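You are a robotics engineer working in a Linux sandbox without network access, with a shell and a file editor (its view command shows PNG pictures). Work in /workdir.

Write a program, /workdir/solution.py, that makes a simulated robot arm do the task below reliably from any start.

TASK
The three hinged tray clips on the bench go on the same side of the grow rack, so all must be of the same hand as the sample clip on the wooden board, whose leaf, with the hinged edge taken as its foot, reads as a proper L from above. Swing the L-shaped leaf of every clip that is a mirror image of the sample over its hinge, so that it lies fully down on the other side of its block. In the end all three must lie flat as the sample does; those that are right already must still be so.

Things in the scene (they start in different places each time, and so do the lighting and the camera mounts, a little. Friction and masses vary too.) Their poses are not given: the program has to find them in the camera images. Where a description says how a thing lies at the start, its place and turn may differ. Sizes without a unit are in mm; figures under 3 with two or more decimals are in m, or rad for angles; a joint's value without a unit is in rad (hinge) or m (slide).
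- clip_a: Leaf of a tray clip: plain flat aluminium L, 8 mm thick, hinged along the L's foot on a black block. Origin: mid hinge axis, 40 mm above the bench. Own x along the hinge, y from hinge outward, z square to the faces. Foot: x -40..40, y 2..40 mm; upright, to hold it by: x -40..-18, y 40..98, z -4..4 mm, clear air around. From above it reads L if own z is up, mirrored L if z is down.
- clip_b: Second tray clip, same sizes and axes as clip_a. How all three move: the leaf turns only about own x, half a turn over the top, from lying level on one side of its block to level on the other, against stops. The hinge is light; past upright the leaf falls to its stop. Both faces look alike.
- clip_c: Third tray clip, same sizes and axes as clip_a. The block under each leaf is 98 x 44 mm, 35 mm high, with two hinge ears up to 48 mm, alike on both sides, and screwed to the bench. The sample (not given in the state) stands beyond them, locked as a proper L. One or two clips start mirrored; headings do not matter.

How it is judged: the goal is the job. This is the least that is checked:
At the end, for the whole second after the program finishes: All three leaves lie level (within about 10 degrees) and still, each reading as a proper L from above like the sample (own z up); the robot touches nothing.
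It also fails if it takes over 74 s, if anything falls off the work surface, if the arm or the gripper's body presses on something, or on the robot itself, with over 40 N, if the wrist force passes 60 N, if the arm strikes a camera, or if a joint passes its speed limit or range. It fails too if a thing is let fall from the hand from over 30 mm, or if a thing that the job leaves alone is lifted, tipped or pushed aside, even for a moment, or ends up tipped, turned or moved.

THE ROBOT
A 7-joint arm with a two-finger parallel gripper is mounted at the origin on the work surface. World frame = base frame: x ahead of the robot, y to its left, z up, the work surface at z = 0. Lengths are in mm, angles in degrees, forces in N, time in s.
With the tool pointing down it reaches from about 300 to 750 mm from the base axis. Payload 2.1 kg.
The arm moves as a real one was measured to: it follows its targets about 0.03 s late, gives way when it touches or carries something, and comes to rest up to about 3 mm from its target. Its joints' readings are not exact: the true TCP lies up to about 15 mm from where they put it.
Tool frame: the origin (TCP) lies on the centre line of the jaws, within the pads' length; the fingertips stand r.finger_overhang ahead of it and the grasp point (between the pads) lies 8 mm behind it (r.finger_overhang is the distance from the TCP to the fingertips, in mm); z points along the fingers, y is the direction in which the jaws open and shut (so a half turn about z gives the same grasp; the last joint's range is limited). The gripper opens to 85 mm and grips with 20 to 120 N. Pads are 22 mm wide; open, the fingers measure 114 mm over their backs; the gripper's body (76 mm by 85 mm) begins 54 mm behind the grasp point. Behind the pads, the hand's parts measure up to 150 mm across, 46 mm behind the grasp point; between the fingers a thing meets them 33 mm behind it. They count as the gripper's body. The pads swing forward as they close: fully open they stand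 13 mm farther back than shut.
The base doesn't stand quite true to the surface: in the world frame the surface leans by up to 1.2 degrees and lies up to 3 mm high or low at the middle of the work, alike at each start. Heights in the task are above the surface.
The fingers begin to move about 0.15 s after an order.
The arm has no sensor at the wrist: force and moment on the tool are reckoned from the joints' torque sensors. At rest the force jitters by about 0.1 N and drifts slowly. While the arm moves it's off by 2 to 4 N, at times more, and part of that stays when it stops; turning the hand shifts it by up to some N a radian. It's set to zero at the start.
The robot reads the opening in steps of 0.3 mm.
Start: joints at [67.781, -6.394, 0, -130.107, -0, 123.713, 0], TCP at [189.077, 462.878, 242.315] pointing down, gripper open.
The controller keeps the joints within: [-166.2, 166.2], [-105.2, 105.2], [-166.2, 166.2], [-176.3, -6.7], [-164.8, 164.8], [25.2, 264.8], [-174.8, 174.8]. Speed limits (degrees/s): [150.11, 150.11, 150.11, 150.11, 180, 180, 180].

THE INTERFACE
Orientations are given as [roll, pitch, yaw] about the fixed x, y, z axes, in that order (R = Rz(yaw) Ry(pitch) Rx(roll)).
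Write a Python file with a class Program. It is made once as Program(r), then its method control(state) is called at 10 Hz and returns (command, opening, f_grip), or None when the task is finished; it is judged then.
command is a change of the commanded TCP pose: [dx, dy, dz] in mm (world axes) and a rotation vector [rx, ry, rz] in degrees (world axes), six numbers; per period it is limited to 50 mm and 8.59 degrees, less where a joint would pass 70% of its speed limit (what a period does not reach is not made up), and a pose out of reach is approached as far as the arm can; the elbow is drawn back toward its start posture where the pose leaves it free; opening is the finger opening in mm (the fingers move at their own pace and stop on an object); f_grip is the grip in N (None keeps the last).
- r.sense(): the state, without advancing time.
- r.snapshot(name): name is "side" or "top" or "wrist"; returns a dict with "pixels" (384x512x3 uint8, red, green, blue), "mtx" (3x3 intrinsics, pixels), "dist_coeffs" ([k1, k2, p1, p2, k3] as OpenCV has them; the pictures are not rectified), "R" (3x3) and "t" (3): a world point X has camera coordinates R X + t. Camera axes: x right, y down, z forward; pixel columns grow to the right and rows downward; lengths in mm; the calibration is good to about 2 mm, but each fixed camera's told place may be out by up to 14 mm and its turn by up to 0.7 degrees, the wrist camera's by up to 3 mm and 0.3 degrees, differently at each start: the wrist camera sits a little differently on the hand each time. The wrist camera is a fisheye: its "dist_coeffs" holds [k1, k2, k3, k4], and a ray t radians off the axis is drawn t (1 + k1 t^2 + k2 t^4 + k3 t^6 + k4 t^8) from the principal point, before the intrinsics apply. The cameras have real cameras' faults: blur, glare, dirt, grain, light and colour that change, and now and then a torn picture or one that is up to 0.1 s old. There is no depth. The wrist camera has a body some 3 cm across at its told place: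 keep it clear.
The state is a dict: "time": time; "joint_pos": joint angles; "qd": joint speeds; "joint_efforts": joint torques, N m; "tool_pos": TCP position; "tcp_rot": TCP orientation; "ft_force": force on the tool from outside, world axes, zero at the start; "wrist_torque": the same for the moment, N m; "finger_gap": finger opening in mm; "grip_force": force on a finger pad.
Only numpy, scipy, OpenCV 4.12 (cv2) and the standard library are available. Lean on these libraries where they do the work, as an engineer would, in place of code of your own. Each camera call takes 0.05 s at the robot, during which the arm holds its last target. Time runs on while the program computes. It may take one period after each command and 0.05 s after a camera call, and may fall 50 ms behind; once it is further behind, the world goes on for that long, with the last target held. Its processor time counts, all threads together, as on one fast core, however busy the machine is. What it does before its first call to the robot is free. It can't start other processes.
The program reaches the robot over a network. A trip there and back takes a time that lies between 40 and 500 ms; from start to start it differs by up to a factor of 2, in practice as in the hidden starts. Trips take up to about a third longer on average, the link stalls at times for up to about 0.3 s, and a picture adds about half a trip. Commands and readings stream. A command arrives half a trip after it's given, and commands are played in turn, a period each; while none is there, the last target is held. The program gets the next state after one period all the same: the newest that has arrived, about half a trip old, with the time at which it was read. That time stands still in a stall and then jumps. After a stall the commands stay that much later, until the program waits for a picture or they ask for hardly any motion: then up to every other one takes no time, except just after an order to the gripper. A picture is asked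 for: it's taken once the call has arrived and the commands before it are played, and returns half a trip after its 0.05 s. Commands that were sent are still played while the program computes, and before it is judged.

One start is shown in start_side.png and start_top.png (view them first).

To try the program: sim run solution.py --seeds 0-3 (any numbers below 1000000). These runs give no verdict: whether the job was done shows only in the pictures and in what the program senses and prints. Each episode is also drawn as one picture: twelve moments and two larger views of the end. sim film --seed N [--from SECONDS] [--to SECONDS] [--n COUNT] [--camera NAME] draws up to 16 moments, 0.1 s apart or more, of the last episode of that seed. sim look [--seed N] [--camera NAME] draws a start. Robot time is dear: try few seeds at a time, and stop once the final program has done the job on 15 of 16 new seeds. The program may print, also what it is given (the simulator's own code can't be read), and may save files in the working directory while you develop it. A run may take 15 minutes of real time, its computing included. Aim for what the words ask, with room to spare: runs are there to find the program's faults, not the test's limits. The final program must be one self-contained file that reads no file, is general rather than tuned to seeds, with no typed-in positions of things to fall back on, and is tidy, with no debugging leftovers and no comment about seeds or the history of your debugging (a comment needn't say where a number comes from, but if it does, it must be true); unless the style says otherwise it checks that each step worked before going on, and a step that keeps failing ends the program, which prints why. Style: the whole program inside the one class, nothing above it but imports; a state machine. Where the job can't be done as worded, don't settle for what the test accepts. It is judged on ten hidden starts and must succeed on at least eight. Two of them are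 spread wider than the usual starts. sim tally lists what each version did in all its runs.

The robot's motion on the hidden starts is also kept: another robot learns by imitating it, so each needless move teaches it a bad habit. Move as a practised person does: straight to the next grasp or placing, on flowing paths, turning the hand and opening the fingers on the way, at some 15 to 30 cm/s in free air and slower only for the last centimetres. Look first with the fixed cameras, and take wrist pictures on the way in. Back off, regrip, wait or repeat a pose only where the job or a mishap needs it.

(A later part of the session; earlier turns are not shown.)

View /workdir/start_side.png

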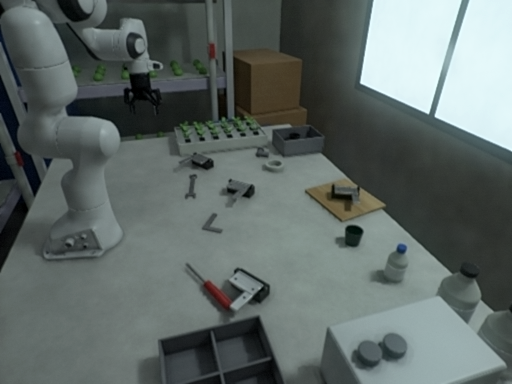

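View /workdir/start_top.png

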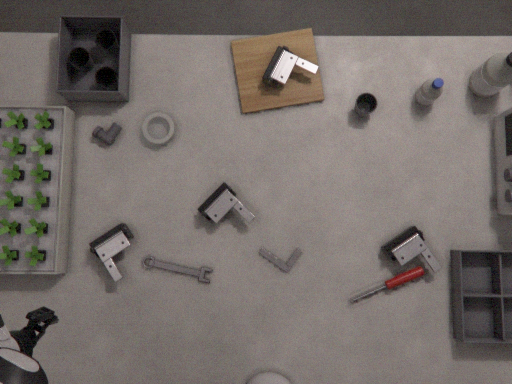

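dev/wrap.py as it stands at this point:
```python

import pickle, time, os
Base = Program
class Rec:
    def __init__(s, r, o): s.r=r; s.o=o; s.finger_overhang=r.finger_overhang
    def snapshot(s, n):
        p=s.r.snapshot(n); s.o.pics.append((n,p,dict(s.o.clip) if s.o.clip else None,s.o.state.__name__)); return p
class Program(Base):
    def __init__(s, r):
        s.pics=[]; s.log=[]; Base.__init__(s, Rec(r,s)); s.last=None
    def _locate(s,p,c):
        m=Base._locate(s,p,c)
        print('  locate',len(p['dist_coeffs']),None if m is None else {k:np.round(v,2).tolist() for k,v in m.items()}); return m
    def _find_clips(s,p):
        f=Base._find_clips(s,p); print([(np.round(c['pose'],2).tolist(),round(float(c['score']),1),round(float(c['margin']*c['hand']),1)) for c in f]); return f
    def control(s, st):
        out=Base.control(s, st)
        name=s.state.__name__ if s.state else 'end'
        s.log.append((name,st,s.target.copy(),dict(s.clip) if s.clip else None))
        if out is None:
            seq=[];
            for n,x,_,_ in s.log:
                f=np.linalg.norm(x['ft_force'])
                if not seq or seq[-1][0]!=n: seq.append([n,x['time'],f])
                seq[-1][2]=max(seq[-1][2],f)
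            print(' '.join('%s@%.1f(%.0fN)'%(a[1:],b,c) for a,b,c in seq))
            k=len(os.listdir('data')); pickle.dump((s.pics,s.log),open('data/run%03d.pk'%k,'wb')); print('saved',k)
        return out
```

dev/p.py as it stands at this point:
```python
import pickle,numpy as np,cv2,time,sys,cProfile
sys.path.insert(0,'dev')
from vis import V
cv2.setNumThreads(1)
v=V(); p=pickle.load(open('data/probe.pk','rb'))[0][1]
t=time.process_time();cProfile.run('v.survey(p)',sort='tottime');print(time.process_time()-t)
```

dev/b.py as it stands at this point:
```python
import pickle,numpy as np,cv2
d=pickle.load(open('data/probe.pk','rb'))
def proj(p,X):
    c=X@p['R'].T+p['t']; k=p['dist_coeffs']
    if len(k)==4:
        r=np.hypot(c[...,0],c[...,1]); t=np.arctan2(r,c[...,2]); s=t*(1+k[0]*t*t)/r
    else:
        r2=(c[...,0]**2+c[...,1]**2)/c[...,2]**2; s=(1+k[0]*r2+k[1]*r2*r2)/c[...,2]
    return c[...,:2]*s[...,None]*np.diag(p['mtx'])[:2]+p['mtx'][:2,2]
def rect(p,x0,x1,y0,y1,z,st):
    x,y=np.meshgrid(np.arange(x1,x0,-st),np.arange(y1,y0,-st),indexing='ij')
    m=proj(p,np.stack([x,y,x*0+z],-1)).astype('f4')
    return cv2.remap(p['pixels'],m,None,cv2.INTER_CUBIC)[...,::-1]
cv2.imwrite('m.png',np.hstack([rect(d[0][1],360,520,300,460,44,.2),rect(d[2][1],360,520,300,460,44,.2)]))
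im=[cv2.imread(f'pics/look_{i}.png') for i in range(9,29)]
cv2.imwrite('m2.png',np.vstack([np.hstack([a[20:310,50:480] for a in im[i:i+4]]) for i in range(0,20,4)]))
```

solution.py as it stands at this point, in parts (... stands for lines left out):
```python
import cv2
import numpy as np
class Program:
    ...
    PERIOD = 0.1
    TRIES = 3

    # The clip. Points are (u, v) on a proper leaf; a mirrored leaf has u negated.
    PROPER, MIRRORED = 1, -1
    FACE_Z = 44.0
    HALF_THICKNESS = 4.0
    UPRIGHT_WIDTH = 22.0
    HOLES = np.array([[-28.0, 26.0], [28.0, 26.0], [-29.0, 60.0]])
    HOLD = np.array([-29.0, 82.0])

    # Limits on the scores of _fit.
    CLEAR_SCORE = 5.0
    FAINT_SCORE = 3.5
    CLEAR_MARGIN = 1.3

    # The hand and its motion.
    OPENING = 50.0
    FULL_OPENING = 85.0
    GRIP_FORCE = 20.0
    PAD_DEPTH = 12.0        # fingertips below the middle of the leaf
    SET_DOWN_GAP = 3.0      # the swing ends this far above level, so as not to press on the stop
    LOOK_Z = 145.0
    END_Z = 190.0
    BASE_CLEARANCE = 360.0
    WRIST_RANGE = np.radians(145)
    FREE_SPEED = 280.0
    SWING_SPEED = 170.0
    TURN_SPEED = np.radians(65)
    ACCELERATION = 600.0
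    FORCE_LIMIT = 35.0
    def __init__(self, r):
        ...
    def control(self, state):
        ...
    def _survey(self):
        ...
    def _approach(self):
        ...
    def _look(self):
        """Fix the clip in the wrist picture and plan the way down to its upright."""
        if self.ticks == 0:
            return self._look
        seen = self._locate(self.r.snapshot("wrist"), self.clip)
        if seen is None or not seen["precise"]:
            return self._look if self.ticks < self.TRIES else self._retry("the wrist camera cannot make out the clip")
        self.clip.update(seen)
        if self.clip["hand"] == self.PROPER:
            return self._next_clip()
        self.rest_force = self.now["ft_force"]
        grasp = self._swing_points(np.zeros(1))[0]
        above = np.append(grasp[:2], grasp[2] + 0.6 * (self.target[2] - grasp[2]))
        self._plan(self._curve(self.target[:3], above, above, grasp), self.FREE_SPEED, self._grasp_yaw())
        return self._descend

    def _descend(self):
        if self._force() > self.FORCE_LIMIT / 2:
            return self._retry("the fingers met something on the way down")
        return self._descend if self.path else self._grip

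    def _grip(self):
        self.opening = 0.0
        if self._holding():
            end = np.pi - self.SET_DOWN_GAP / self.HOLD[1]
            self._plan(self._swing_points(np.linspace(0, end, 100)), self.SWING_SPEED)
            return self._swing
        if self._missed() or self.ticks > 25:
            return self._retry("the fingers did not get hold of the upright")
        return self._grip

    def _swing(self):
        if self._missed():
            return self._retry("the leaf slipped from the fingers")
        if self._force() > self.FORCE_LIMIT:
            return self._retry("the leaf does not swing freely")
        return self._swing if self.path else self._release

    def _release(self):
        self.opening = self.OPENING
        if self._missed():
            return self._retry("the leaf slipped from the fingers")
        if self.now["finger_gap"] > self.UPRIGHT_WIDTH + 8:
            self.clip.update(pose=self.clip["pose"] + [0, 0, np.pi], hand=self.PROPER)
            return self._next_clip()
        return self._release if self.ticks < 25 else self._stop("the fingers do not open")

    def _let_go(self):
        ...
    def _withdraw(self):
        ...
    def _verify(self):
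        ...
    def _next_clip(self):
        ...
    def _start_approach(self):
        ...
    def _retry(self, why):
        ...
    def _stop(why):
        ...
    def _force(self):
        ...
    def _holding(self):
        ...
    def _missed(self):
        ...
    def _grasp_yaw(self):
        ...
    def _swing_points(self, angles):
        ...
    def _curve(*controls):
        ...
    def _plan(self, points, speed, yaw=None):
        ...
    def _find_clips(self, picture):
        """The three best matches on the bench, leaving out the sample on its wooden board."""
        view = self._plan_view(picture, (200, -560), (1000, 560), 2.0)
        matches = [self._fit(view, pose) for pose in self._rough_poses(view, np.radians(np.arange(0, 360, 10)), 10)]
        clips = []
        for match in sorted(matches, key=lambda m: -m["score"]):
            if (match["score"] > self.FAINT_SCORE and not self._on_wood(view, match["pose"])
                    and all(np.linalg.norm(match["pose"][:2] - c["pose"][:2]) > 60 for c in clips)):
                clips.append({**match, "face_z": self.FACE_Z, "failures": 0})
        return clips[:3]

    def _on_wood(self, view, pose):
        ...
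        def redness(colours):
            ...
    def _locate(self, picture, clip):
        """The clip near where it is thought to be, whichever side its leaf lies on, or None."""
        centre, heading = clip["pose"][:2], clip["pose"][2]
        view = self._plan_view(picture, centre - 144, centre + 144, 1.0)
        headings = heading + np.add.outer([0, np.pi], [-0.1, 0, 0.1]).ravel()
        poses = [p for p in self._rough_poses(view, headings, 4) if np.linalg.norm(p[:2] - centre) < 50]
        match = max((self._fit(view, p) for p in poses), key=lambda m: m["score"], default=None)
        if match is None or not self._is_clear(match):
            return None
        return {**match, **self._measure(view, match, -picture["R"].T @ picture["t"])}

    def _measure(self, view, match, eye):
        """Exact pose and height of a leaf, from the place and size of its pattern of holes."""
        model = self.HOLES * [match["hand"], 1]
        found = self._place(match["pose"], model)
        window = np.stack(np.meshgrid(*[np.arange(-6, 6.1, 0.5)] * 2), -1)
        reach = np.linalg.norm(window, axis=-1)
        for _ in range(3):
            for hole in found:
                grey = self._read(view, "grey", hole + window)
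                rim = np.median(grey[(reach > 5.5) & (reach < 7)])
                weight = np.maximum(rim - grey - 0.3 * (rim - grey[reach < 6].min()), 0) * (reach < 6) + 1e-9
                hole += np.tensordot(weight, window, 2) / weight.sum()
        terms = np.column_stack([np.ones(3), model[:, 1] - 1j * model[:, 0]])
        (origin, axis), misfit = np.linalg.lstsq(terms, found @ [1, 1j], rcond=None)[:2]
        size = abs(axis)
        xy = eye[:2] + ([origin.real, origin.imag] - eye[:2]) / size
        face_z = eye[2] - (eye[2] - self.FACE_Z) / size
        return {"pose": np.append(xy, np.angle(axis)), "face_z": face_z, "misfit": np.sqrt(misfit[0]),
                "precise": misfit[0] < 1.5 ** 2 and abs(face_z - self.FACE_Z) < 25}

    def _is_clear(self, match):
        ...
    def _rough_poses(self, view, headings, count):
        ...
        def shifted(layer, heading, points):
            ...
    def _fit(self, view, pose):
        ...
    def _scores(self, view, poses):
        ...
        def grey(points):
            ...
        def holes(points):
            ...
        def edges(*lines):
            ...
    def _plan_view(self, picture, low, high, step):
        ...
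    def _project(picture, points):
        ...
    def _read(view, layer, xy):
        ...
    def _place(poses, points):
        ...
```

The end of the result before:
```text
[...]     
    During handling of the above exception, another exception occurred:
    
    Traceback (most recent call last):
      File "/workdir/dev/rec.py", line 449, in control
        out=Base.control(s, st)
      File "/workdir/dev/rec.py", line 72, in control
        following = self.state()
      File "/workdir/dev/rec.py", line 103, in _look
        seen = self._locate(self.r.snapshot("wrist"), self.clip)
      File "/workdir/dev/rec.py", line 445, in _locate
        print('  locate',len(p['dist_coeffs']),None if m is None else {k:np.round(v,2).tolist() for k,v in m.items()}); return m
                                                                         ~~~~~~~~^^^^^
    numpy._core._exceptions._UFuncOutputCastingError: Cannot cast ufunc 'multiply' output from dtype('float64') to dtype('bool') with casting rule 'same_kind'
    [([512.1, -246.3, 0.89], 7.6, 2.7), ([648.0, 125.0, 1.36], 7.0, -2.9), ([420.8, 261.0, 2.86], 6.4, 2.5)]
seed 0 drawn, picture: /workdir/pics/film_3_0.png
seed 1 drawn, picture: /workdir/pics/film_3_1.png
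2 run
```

```bash
cd /workdir; sed -i 's/np.round(v,2).tolist() for k,v/np.round(np.asarray(v,float),2).tolist() for k,v/' dev/wrap.py; cat solution.py dev/wrap.py > dev/rec.py; sim run dev/rec.py --seeds 0
```

```text
seed 0: ran (11.15 s, 0.26 s of it while the program computed)
  peaks (forces smoothed over 0.04 s; joint_speed as a share of its limit): {'wrist_N': 10.61, 'joint_speed': 0.24}
  printed:
    [([405.7, -235.2, 2.32], 8.4, -3.7), ([426.5, 387.3, 5.87], 8.0, 3.6), ([644.2, -26.9, 2.54], 7.7, 2.9)]
      locate 4 {'pose': [409.85, -240.43, 2.34], 'score': 7.55, 'margin': 2.11, 'hand': -1.0, 'face_z': 47.9, 'misfit': 0.74, 'precise': 1.0}
      locate 4 {'pose': [406.33, -240.77, -0.81], 'score': 8.52, 'margin': 3.53, 'hand': 1.0, 'face_z': 46.84, 'misfit': 0.91, 'precise': 1.0}
      locate 5 {'pose': [427.12, 390.21, -0.41], 'score': 8.08, 'margin': 3.61, 'hand': 1.0, 'face_z': 35.95, 'misfit': 0.78, 'precise': 1.0}
      locate 5 {'pose': [647.56, -27.67, 2.54], 'score': 7.87, 'margin': 2.94, 'hand': 1.0, 'face_z': 27.62, 'misfit': 0.88, 'precise': 1.0}
    Done: all three leaves lie as a proper L
    approach@0.0(10N) look@3.7(8N) descend@3.8(11N) grip@5.2(10N) swing@5.7(16N) release@7.7(14N) withdraw@8.1(10N) nd@9.4(10N)
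    saved 1
seed 0 drawn, picture: /workdir/pics/film_4_0.png
1 run
```

View /workdir/pics/film_4_0.png

```bash
cd /workdir; cat > dev/l.py <<'E'
import pickle,sys,numpy as np,cv2
sys.path.insert(0,'.')
np.set_printoptions(precision=1,suppress=True,linewidth=150)
pics,log=pickle.load(open('data/run%03d.pk'%int(sys.argv[1]),'rb'))
for n,s,t,c in log:
    a=c['pose'][2]; B=np.array([[np.sin(a),-np.cos(a),0],[np.cos(a),np.sin(a),0],[0,0,1]]); o=np.append(c['pose'][:2],c['face_z']-4)
    print('%-9s %.2f'%(n,s['time']),B@(t[:3]-o),B@(s['tool_pos']-o),'F',B@s['ft_force'],'%.1f %.1f'%(s['finger_gap'],s['grip_force']),s['tcp_rot'])
cv2.imwrite('m.png',cv2.resize(np.hstack([p['pixels'] for n,p,_,_ in pics if n=='wrist'][:3])[...,::-1],None,fx=1.6,fy=1.6,interpolation=cv2.INTER_CUBIC))
E
python3 dev/l.py 1
```

View /workdir/m.png

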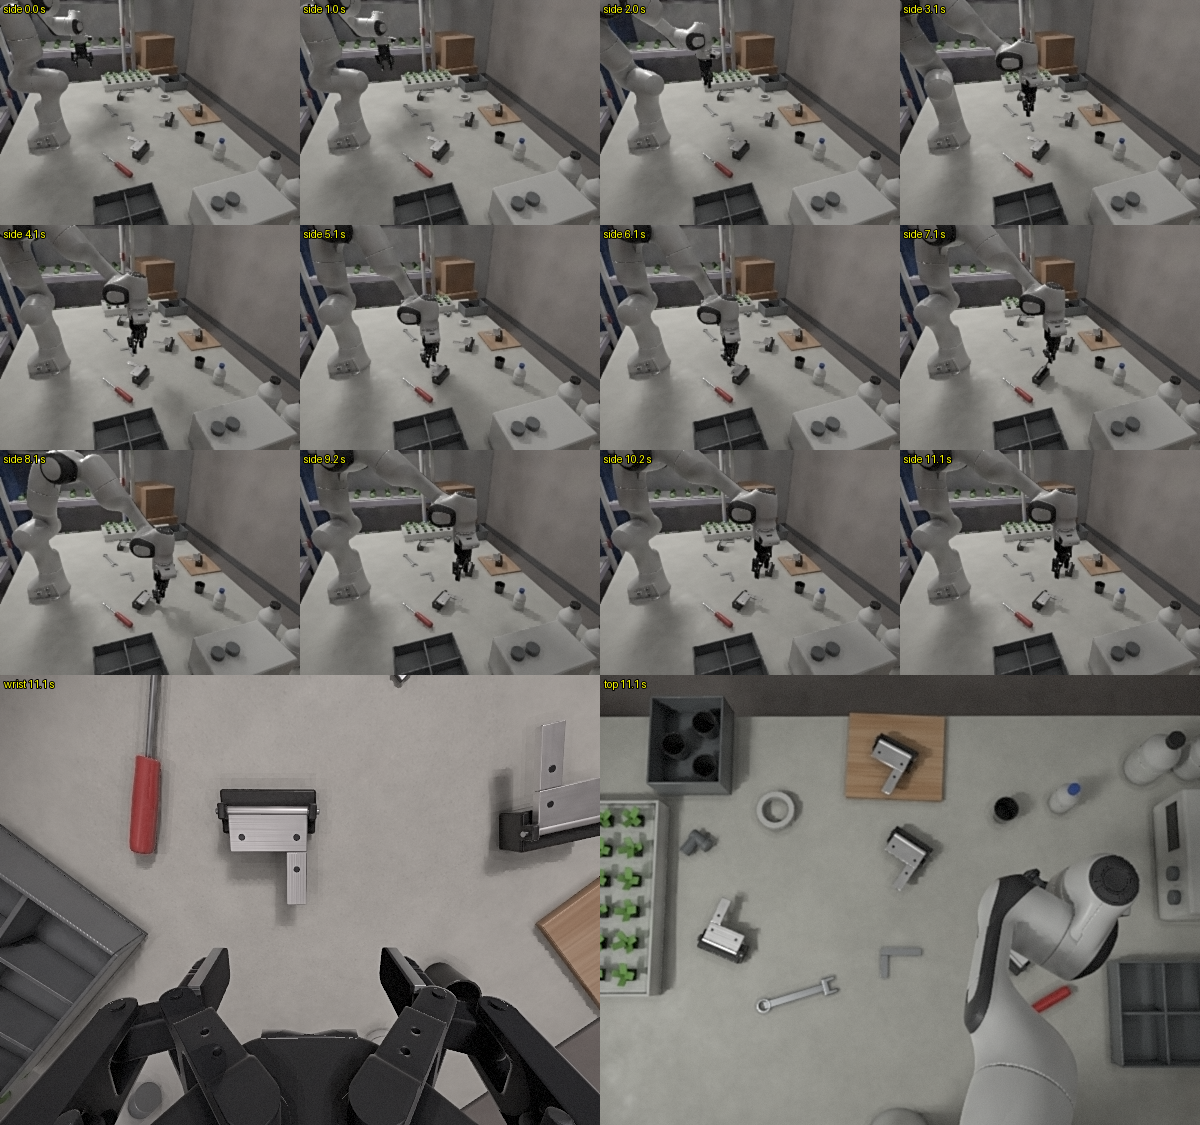

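```text
_approach 0.00 [315.3 658.3 201.6] [315.4 658.6 201.7] F [0. 0. 0.] 85.4 0.0 [180.    0.1  67.8]
_approach 0.51 [314.7 655.7 201.2] [315.4 658.6 201.7] F [-0.3 -0.1 -0.1] 85.4 0.0 [180.    0.1  67.8]
_approach 0.61 [313.1 648.8 200.2] [315.5 658.5 201.7] F [-0.2 -0.4 -0.3] 85.4 0.0 [180.    0.1  67.8]
_approach 0.71 [310.1 636.7 198.5] [315.7 657.4 201.5] F [-0.5  1.8 -0.5] 79.8 0.0 [-180.     0.1   67.4]
_approach 0.81 [305.5 619.  195.9] [315.  652.4 200.2] F [ 0.   1.7 -0. ] 66.4 0.0 [-180.     0.3   66.3]
_approach 0.91 [299.6 596.7 192.7] [312.7 641.7 198.7] F [-0.2  2.2 -1. ] 51.8 0.0 [-179.9    0.3   64.4]
_approach 1.01 [292.4 571.6 189. ] [308.6 625.  196.8] F [ 0.5  1.9 -0.7] 50.1 0.0 [-179.9    0.3   61.5]
_approach 1.11 [284.7 545.7 185.2] [303.1 603.3 193.9] F [ 1.3  1.9 -2.3] 50.1 0.0 [-179.9    0.4   57.7]
_approach 1.21 [276.5 520.  181.4] [296.2 578.2 190.2] F [ 0.9  0.2 -0.4] 50.1 0.0 [-179.9    0.4   53.5]
_approach 1.31 [267.9 494.4 177.6] [288.4 551.8 186.4] F [ 1.2  1.2 -1. ] 50.1 0.0 [-179.9    0.4   49. ]
_approach 1.41 [259.  468.9 173.7] [280.  525.9 182.6] F [ 1.7  0.3 -0.3] 50.1 0.0 [-179.9    0.3   44.5]
_approach 1.51 [249.6 443.6 169.9] [271.4 500.5 178.8] F [ 1.4 -1.2 -0.5] 50.1 0.0 [-179.9    0.4   40. ]
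_approach 1.61 [239.9 418.4 166.1] [262.5 475.1 174.9] F [ 1.2 -2.  -1.6] 50.1 0.0 [-179.9    0.4   35.5]
_approach 1.71 [229.7 393.3 162.3] [253.1 449.7 171.1] F [ 1.5 -1.9 -0.8] 50.1 0.0 [-179.9    0.4   31.1]
_approach 1.81 [219.2 368.5 158.5] [243.3 424.5 167.3] F [ 1.4 -2.7 -0.3] 50.1 0.0 [-179.9    0.3   26.6]
_approach 1.91 [208.3 343.8 154.7] [233.2 399.6 163.6] F [ 1.6 -2.4 -1.5] 50.1 0.0 [-179.9    0.3   22.1]
_approach 2.01 [197.1 319.2 150.9] [222.7 374.8 159.7] F [ 0.4 -2.  -0.1] 50.1 0.0 [-179.9    0.3   17.6]
_approach 2.11 [185.4 294.8 147.2] [211.8 350.1 156. ] F [ 2.5 -3.2 -1.8] 50.1 0.0 [-179.9    0.3   13.1]
_approach 2.21 [173.4 270.7 143.4] [200.5 325.6 152.2] F [ 0.1 -1.6 -0.7] 50.1 0.0 [-179.9    0.3    8.7]
_approach 2.31 [161.  246.7 139.6] [188.8 301.3 148.5] F [ 2.1 -6.1 -0. ] 50.1 0.0 [-179.9    0.3    4.2]
_approach 2.41 [148.3 222.8 135.9] [176.5 277.5 145.5] F [ 0.  -4.5 -0.7] 50.1 0.0 [-179.8    0.2   -0.3]
_approach 2.51 [135.2 199.2 132.1] [163.7 253.8 142.1] F [-0.2 -5.8  0.5] 50.1 0.0 [-179.8    0.2   -4.8]
_approach 2.61 [121.8 175.8 128.4] [150.8 230.4 137.5] F [ 0.3 -6.2 -0.1] 50.1 0.0 [-179.8    0.2   -9.2]
_approach 2.71 [108.  152.5 124.7] [138.  206.8 133.4] F [ 0.6 -6.2 -1.6] 50.1 0.0 [-179.8    0.1  -13.7]
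_approach 2.81 [ 93.9 129.5 120.9] [124.8 183.3 130. ] F [-1.1 -6.1 -1.5] 50.1 0.0 [-179.8    0.1  -18.2]
_approach 2.91 [ 79.4 106.7 117.2] [110.7 159.7 126.4] F [-0.5 -7.7 -0.7] 50.1 0.0 [-179.9    0.1  -22.6]
_approach 3.01 [ 65.1  84.7 113.7] [ 96.3 136.5 122.6] F [-2.3 -5.8 -1.3] 50.1 0.0 [180.   -0.  -27.1]
_approach 3.11 [ 52.3  65.6 110.5] [ 82.  113.9 118.8] F [-0.8 -7.2 -1.7] 50.1 0.0 [180.   -0.  -31.6]
_approach 3.21 [ 42.   50.5 108.1] [ 67.6  91.5 115.2] F [-1.9 -7.8 -0.9] 50.1 0.0 [180.   -0.  -35.9]
_approach 3.31 [ 34.8  40.2 106.4] [ 53.9  71.1 111.7] F [-3.  -8.4 -1.6] 50.1 0.0 [179.9  -0.  -39.8]
_approach 3.41 [ 30.7  34.5 105.4] [ 42.9  54.7 108.9] F [-3.4 -6.7 -1.6] 50.1 0.0 [179.9  -0.  -43. ]
_approach 3.51 [ 29.2  32.3 105. ] [ 35.2  43.1 106.9] F [-2.3 -7.6 -1.2] 50.1 0.0 [179.9  -0.  -45.3]
_approach 3.61 [ 29.  32. 105.] [ 30.4  36.1 105.7] F [-4.4 -8.8 -2.9] 50.1 0.0 [179.9   0.  -46.6]
_look     3.71 [ 29.  32. 105.] [ 28.6  33.3 105.4] F [-3.1 -7.7 -0.9] 50.1 0.0 [179.9   0.  -47.1]
_descend  3.81 [ 30.2  38.3 100.9] [ 30.1  39.1 101.5] F [-3.8 -7.7 -1.6] 50.1 0.0 [179.9   0.  -47.2]
_descend  4.11 [30.2 40.6 98.7] [ 30.2  39.1 101.7] F [-3.4 -6.7 -0.7] 50.1 0.0 [179.9   0.  -47.2]
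_descend  4.21 [30.  46.2 93.5] [ 30.3  39.1 101.7] F [-3.  -6.7 -0.9] 50.1 0.0 [179.9   0.  -47.2]
_descend  4.31 [29.8 55.5 84.7] [ 30.3  40.2 100.8] F [-3.5 -9.  -2. ] 50.1 0.0 [179.8   0.1 -47.2]
_descend  4.41 [29.4 67.  72.6] [30.1 44.3 96.7] F [-4.1 -8.7 -0.9] 50.1 0.0 [179.8   0.2 -47.1]
_descend  4.51 [29.2 76.7 57.3] [29.8 52.5 88.1] F [ -4.9 -10.1   0.9] 50.1 0.0 [179.7   0.3 -46.9]
_descend  4.61 [29.  80.9 39.6] [29.6 63.9 76.4] F [-4.7 -7.6 -0.1] 50.1 0.0 [179.7   0.3 -46.7]
_descend  4.71 [29.  81.8 22.9] [29.3 76.  63.1] F [-3.2 -9.5  2.2] 50.1 0.0 [179.8   0.3 -46.5]
_descend  4.81 [29.  82.  10.2] [28.7 83.6 47. ] F [-3.9 -7.9  1.5] 50.1 0.0 [179.8   0.2 -46.5]
_descend  4.91 [29.  82.   2.5] [28.4 84.7 28.5] F [-4.1 -8.6  0.3] 50.1 0.0 [179.8   0.2 -46.4]
_descend  5.01 [29.  82.  -0.6] [28.3 83.9 12.1] F [-4.  -8.1 -1.1] 50.1 0.0 [179.7   0.1 -46.2]
_descend  5.11 [29. 82. -1.] [28.7 83.5  2.5] F [-4.9 -7.5 -0.8] 50.1 0.0 [179.7   0.1 -46.1]
_grip     5.21 [29. 82. -1.] [29.1 83.3 -0.6] F [-5.9 -8.1  1.4] 50.1 0.0 [179.8   0.  -46.1]
_grip     5.31 [29. 82. -1.] [29.  83.1 -0.7] F [-4.3 -8.7  0.7] 50.1 0.0 [179.9   0.  -46.1]
_grip     5.41 [29. 82. -1.] [29.1 82.9 -0.6] F [-4.3 -8.2  0.8] 50.1 0.0 [179.9   0.  -46.1]
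_grip     5.51 [29. 82. -1.] [29.4 83.  -0.7] F [-4.6 -8.7 -0.1] 44.2 0.0 [179.9   0.1 -46.1]
_grip     5.61 [29. 82. -1.] [29.4 83.1 -0.7] F [-4.7 -8.4  0.2] 29.1 0.0 [180.    0.1 -46.1]
_swing    5.71 [29.  82.  -0.5] [28.7 83.1 -0.4] F [-10.8 -11.7  -0.3] 21.3 26.5 [180.    0.1 -46. ]
_swing    5.81 [29.  81.9  3.7] [28.4 83.1 -0.5] F [-3.3 -6.  -0.2] 21.3 26.7 [180.    0.1 -46.1]
_swing    5.91 [29.  80.7 13.4] [28.4 83.1 -0.6] F [-5.5 -7.9  1. ] 21.3 26.8 [180.    0.1 -46. ]
_swing    6.01 [29.  76.9 27.4] [28.5 83.   0.2] F [-4.1 -7.4 -4.2] 21.3 26.4 [180.    0.1 -46. ]
_swing    6.11 [29.  69.7 42.1] [28.5 82.6  5.2] F [-5.1 -7.2 -7.6] 21.3 26.1 [179.9   0.1 -46.1]
_swing    6.21 [29.  59.8 55.1] [28.4 80.3 18.4] F [-6.4 -8.6 -7.6] 21.3 26.2 [180.    0.2 -46.1]
_swing    6.31 [29.  47.5 65.9] [28.2 73.5 36.3] F [-5.3 -8.3 -6.7] 21.3 26.7 [-179.9   -0.   -46.1]
_swing    6.41 [29.  33.3 73.9] [28.  63.7 50.9] F [-5.8 -9.5 -8.1] 21.3 27.8 [-179.9   -0.1  -46.3]
_swing    6.51 [29.  17.7 79.1] [27.8 54.3 60.1] F [-5.4 -6.5 -9.5] 21.3 29.5 [179.9   0.2 -46.2]
_swing    6.61 [29.   1.5 81. ] [27.6 41.7 69. ] F [ -4.6  -5.8 -10.6] 21.6 31.4 [179.8   0.1 -46.1]
_swing    6.71 [ 29.  -14.8  79.6] [27.3 27.3 75.3] F [-3.9 -3.8 -6.7] 21.6 33.1 [179.8   0.2 -46.1]
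_swing    6.81 [ 29.  -30.5  75.1] [27.1 11.9 78.9] F [-5.6 -2.  -4.7] 21.6 33.8 [179.7   0.4 -46.1]
_swing    6.91 [ 29.  -45.   67.5] [26.9 -4.6 79.4] F [-6.  -1.6 -0.6] 21.6 34.2 [179.7   0.4 -46.2]
_swing    7.01 [ 29.  -57.7  57.3] [ 26.6 -20.9  76.7] F [-6.9 -3.3 -0.1] 21.6 34.4 [179.7   0.3 -46.2]
_swing    7.11 [ 29.  -68.1  44.7] [ 26.4 -36.3  70.8] F [-6.7 -3.   3.2] 21.6 34.4 [179.7   0.4 -46.2]
_swing    7.21 [ 29.  -75.8  30.2] [ 26.1 -50.2  62.1] F [-6.8 -4.5  2.6] 21.6 34.1 [179.6   0.4 -46.2]
_swing    7.31 [ 29.  -80.1  16.3] [ 25.9 -62.7  50.4] F [-7.4 -7.1  4.1] 21.6 33.6 [179.6   0.3 -46.2]
_swing    7.41 [ 29.  -81.6   6.7] [ 25.8 -72.6  36.6] F [-7.2 -8.8  4.3] 21.6 33.2 [179.6   0.1 -46.1]
_swing    7.51 [ 29.  -81.9   2.5] [ 25.7 -79.4  22. ] F [-6.  -9.7  4.7] 21.6 32.9 [179.6  -0.  -46.1]
_swing    7.61 [ 29.  -81.9   2. ] [ 25.6 -82.9   9.7] F [ -7.6 -11.4   3.8] 21.6 32.8 [179.6  -0.1 -46.1]
_release  7.71 [ 29.  -81.9   2. ] [ 25.6 -83.9   3.5] F [ -7.3 -12.    2.5] 21.6 32.7 [179.6  -0.2 -46.1]
_release  7.81 [ 29.  -81.9   2. ] [ 25.6 -84.    3.1] F [ -7.3 -10.7   2.8] 21.6 32.7 [179.7  -0.2 -46.2]
_release  7.91 [ 29.  -81.9   2. ] [ 25.6 -84.    3.1] F [ -7.2 -11.6   3.3] 21.6 32.7 [179.8  -0.2 -46.2]
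_release  8.01 [ 29.  -81.9   2. ] [ 26.5 -83.3   2.8] F [-4.3 -8.5  0.4] 27.4 0.0 [179.9  -0.1 -46.1]
_withdraw 8.11 [-29.   81.9   2.3] [-30.6  81.    1.9] F [ 3.1  8.6 -0.5] 42.3 0.0 [180.    0.1 -46. ]
_withdraw 8.21 [-29.   81.9   5.3] [-30.8  80.8   1.8] F [4.8 8.7 0.5] 49.8 0.0 [-180.     0.1  -46. ]
_withdraw 8.31 [-29.   81.9  12.8] [-29.   81.4   1.8] F [5.  7.8 0.9] 50.1 0.0 [180.    0.1 -46.1]
_withdraw 8.41 [-29.   81.9  25.6] [-29.   81.9   2.7] F [ 4.6  7.4 -0.8] 50.1 0.0 [-180.   -0.  -46.]
_withdraw 8.51 [-29.   81.9  43.1] [-30.2  82.5   7.8] F [ 2.   8.  -2.9] 50.1 0.0 [-179.9   -0.2  -46. ]
_withdraw 8.61 [-29.   81.9  63.5] [-30.4  82.7  19.3] F [ 4.3  8.6 -3.1] 50.1 0.0 [-179.9   -0.2  -46. ]
_withdraw 8.71 [-29.   81.9  84.6] [-30.1  83.   36.7] F [ 3.4  8.8 -2.6] 50.1 0.0 [-179.9   -0.2  -46. ]
_withdraw 8.81 [-29.   81.9 105. ] [-30.1  82.8  57.5] F [ 4.1  7.9 -2.3] 50.1 0.0 [-179.8   -0.3  -46. ]
_withdraw 8.91 [-29.   81.9 122.5] [-30.3  82.6  79.2] F [ 3.7  9.6 -1.2] 50.1 0.0 [-179.8   -0.3  -46. ]
_withdraw 9.01 [-29.   81.9 135.3] [-30.3  82.5 100.1] F [ 5.9  8.1 -2.2] 50.1 0.0 [-179.8   -0.2  -46. ]
_withdraw 9.11 [-29.   81.9 142.8] [-30.1  82.3 118.9] F [ 4.2  9.3 -2.4] 56.0 0.0 [-179.8   -0.2  -46. ]
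_withdraw 9.21 [-29.   81.9 145.8] [-30.   82.  133.6] F [ 4.1  8.2 -1.2] 70.0 0.0 [-179.8   -0.2  -46. ]
_withdraw 9.31 [-29.   81.9 146.1] [-30.   81.8 142.4] F [ 4.3  8.8 -1.5] 83.4 0.0 [-179.8   -0.1  -46. ]
end       9.41 [-29.   81.9 146.1] [-30.   81.7 145.6] F [ 4.2  8.2 -2.7] 85.1 0.0 [-179.9   -0.1  -46. ]
```

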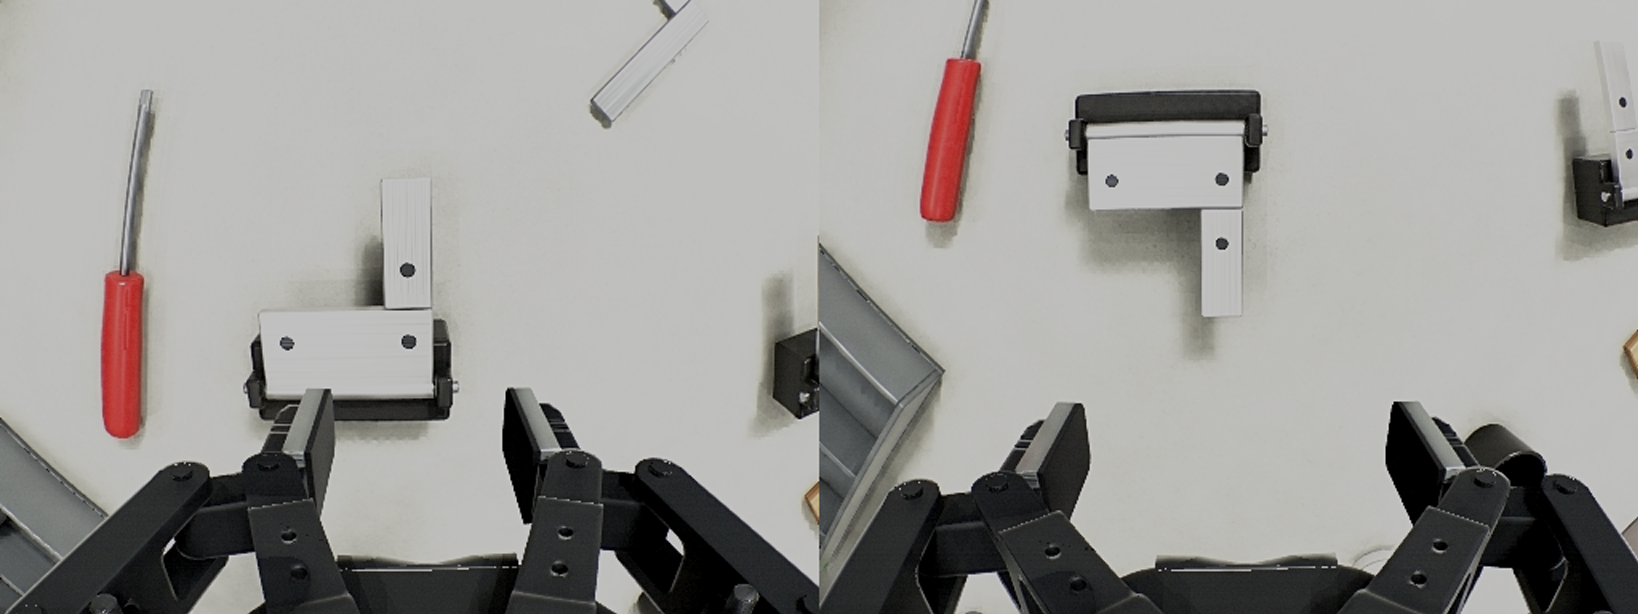

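```bash
cd /workdir; cat > dev/cal.py <<'E'
import pickle,sys,numpy as np,cv2
sys.path.insert(0,'.')
from solution import Program
from scipy.optimize import least_squares
np.set_printoptions(precision=2,suppress=True,linewidth=150)
P=Program(None); tiles=[];H=[]
for k in sys.argv[1:]:
  pics,log=pickle.load(open('data/run%03d.pk'%int(k),'rb'))
  for n,p,c,st in pics:
    if n!='wrist': continue
    m=P._locate(p,c)
    if m is None: continue
    u,v=np.meshgrid(np.arange(-60,60,.2),np.arange(110,-30,-.2))
    xy=P._place(m['pose'],np.stack([u.ravel()*m['hand'],v.ravel()],1)).reshape(*u.shape,2)
    im=cv2.remap(p['pixels'],P._project(p,np.dstack([xy,u*0+m['face_z']])).astype('f4'),None,cv2.INTER_CUBIC)[...,::-1].copy()
    px=lambda a:np.rint((np.array(a,float)*[1,-1]+[60,110])*5).astype(np.int32)
    cv2.polylines(im,[px([[-40,2],[-40,98],[-18,98],[-18,40],[40,40],[40,2]])],True,(0,0,255))
    cv2.polylines(im,[px([[-55,0],[55,0]])],True,(0,255,0))
    for h in P.HOLES: cv2.drawMarker(im,tuple(map(int,px(h))),(0,255,255))
    tiles.append(im)
tiles=tiles[:6]
while len(tiles)%3: tiles.append(tiles[0]*0)
cv2.imwrite('m.png',np.vstack([np.hstack(tiles[i:i+3]) for i in range(0,len(tiles),3)]))
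E
python3 dev/cal.py 1
```

View /workdir/m.png

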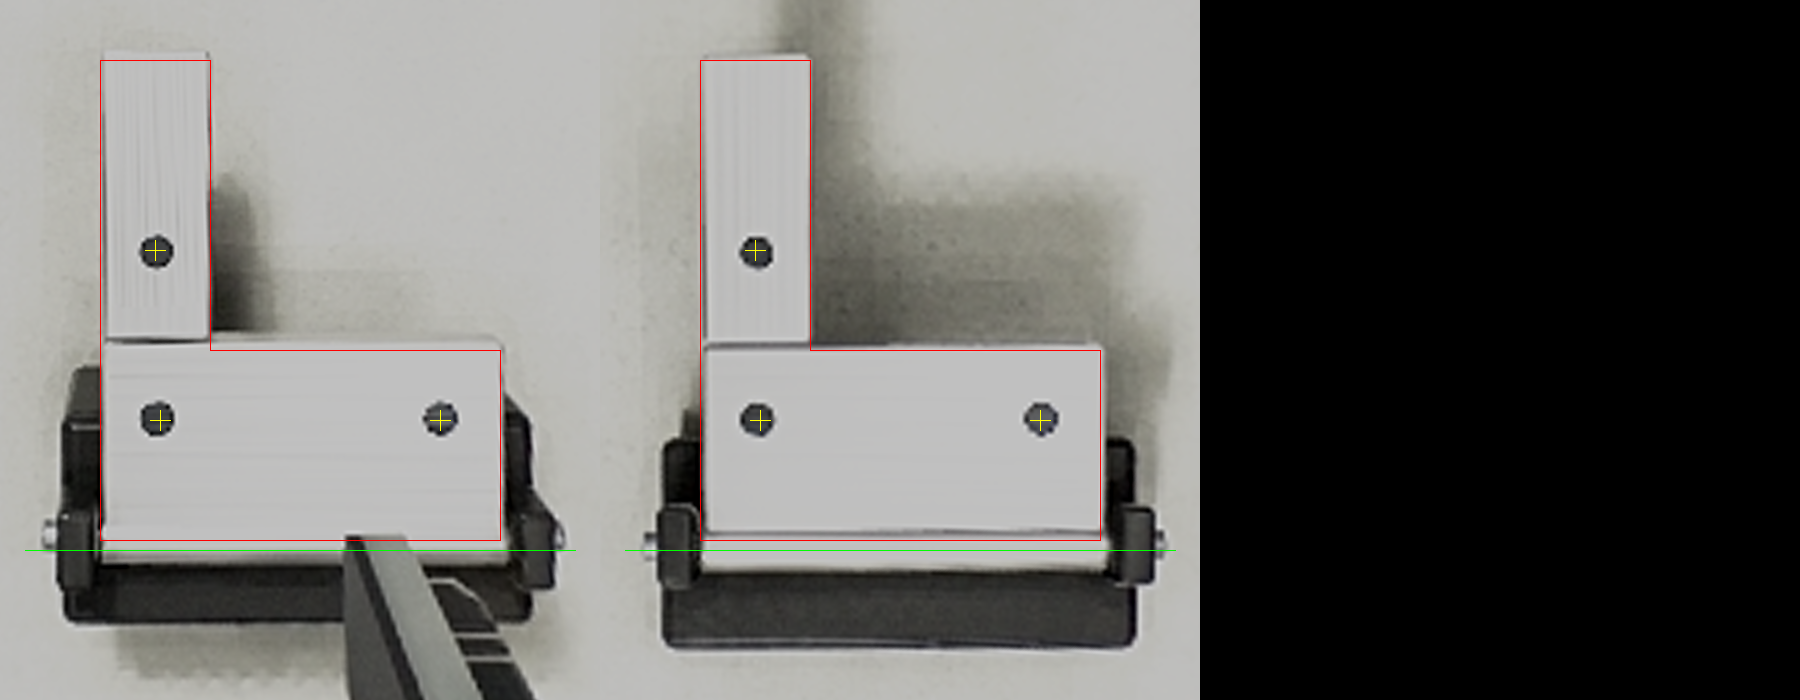

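```bash
cd /workdir; python3 - <<'E'
s=open('solution.py').read()
def rep(a,b):
    global s
    assert s.count(a)==1,a
    s=s.replace(a,b)
rep("[[-28.0, 26.0], [28.0, 26.0], [-29.0, 60.0]])","[[-29.0, 25.0], [28.0, 25.0], [-29.0, 58.0]])   # as measured in wrist pictures")
rep("    OPENING = 50.0","    OPENING = 42.0")
rep("else 50]","else 55]")
rep('''        if self.ticks == 0:
            return self._look
        seen = self._locate(self.r.snapshot("wrist"), self.clip)
        if seen is None or not seen["precise"]:
            return self._look if self.ticks < self.TRIES else self._retry("the wrist camera cannot make out the clip")
        self.clip.update(seen)
        if self.clip["hand"] == self.PROPER:
            return self._next_clip()
''','''        if self.ticks == 0:     # a picture can be a period old, so let the hand come to rest
            return self._look
        picture = self.r.snapshot("wrist")
        seen = self._locate(picture, self.clip)
        if seen and seen["hand"] == self.PROPER:
            self.clip.update(seen)
            return self._next_clip()
        exact = seen and self._measure(picture, seen)
        if not exact:
            return self._look if self.ticks < self.TRIES else self._retry("the wrist camera cannot make out the clip")
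        self.clip.update(seen, **exact)
''')
rep('''on the way down")
''','''on the way down")
        if len(self.path) <= 2:     # the fingers start late
            self.opening = 0.0
''')
rep('''        self.opening = 0.0
        if self._holding''','''        if self._holding''')
rep('''swing freely")
''','''swing freely")
        if len(self.path) <= 1:
            self.opening = self.OPENING
''')
rep('''    def _release(self):
        self.opening = self.OPENING
''','''    def _release(self):
''')
rep('''        if match is None or not self._is_clear(match):
            return None
        return {**match, **self._measure(view, match, -picture["R"].T @ picture["t"])}

    def _measure(self, view, match, eye):
        """Exact pose and height of a leaf, from the place and size of its pattern of holes."""
        model = self.HOLES * [match["hand"], 1]
        found = self._place(match["pose"], model)
''','''        return match if match and self._is_clear(match) else None

    def _measure(self, picture, match):
        """Exact pose and height of a leaf from its pattern of holes, or None if that fits badly."""
        model = self.HOLES * [match["hand"], 1]
        found = self._place(match["pose"], model)
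        view = self._plan_view(picture, found.min(0) - 20, found.max(0) + 20, 1.0)
''')
rep('''        terms = np''','''        # A leaf above or below the plane of the view looks scaled about the point under the camera.
        eye = -picture["R"].T @ picture["t"]
        terms = np''')
rep('''        return {"pose": np.append(xy, np.angle(axis)), "face_z": face_z, "misfit": np.sqrt(misfit[0]),
                "precise": misfit[0] < 1.5 ** 2 and abs(face_z - self.FACE_Z) < 25}
''','''        if np.sqrt(misfit[0]) > 1.2 or abs(face_z - self.FACE_Z) > 25:
            return None
        return {"pose": np.append(xy, np.angle(axis)), "face_z": face_z}
''')
rep('{**match, "face_z": self.FACE_Z, "failures": 0}','{**match, "failures": 0}')
open('solution.py','w').write(s)
E
cat >> dev/wrap.py <<'E'
    def _measure(s,p,m):
        e=Base._measure(s,p,m); print('  measure',e and (np.round(e['pose'],3).tolist(),round(float(e['face_z']),1))); return e
E
sed -i "s/c\['face_z'\]/c.get('face_z',44)/" dev/l.py
cat > dev/t2.py <<'E'
import pickle,numpy as np,cv2,time,sys
sys.path.insert(0,'.')
from solution import Program
v=Program(None); p=pickle.load(open('data/probe.pk','rb'))[0][1]
tiles=[];P=[];S=[];R=[];T=[]
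for i in list(range(1,7))+list(range(9,169)):
    p['pixels']=cv2.imread(f'pics/look_{i}.png')[...,::-1].copy()
    t=time.process_time(); f=v._find_clips(p); T.append(time.process_time()-t)
    if len(f)!=3 or not all(map(v._is_clear,f)) or sum(x['hand']<0 for x in f) not in (1,2): print('BAD',i,f)
    for x in f:
        P.append(x['pose']);S.append((x['score'],x['margin']))
        if x['hand']>0: continue
        ends=v._place(x['pose'],[(29,82),(29,-82)]); R+=list(np.linalg.norm(ends,axis=1))
        u,w=np.meshgrid(np.arange(-70,130,1.),np.arange(150,-150,-1.))
        xy=v._place(x['pose'],np.stack([u.ravel(),w.ravel()],1)).reshape(*u.shape,2)
        im=cv2.remap(p['pixels'],v._project(p,np.dstack([xy,u*0+35])).astype('f4'),None,cv2.INTER_CUBIC)[...,::-1].copy()
        g=np.log(cv2.GaussianBlur(im,(0,0),2).astype('f4')+10)
        busy=g[212:252,54:144].std((0,1)).sum()+.5*g[48:88,115:144].std((0,1)).sum()
        for y in (68,232): cv2.rectangle(im,(63,y-11),(135,y+11),(0,255,255))
        cv2.putText(im,'%d'%i,(2,12),0,.45,(0,255,255)); tiles.append((-busy,im))
tiles.sort(key=lambda t:t[0])
cv2.imwrite('m.png',np.vstack([np.hstack([t[1] for t in tiles[i:i+8]]) for i in range(0,32,8)]))
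P=np.array(P);print(P.min(0),P.max(0),np.min(S,0),'reach',np.sort(R)[[0,1,2,-3,-2,-1]],np.mean(T))
E
python3 dev/t2.py
```

View /workdir/m.png

```text
[ 3.530e+02 -4.455e+02 -2.010e-01] [733.8        440.2          6.10865238] [5.630444  1.8699274] reach [365.10621356 377.43375627 377.63363092 775.40184215 778.83883257
 784.17464924] 0.19848231396987961
```

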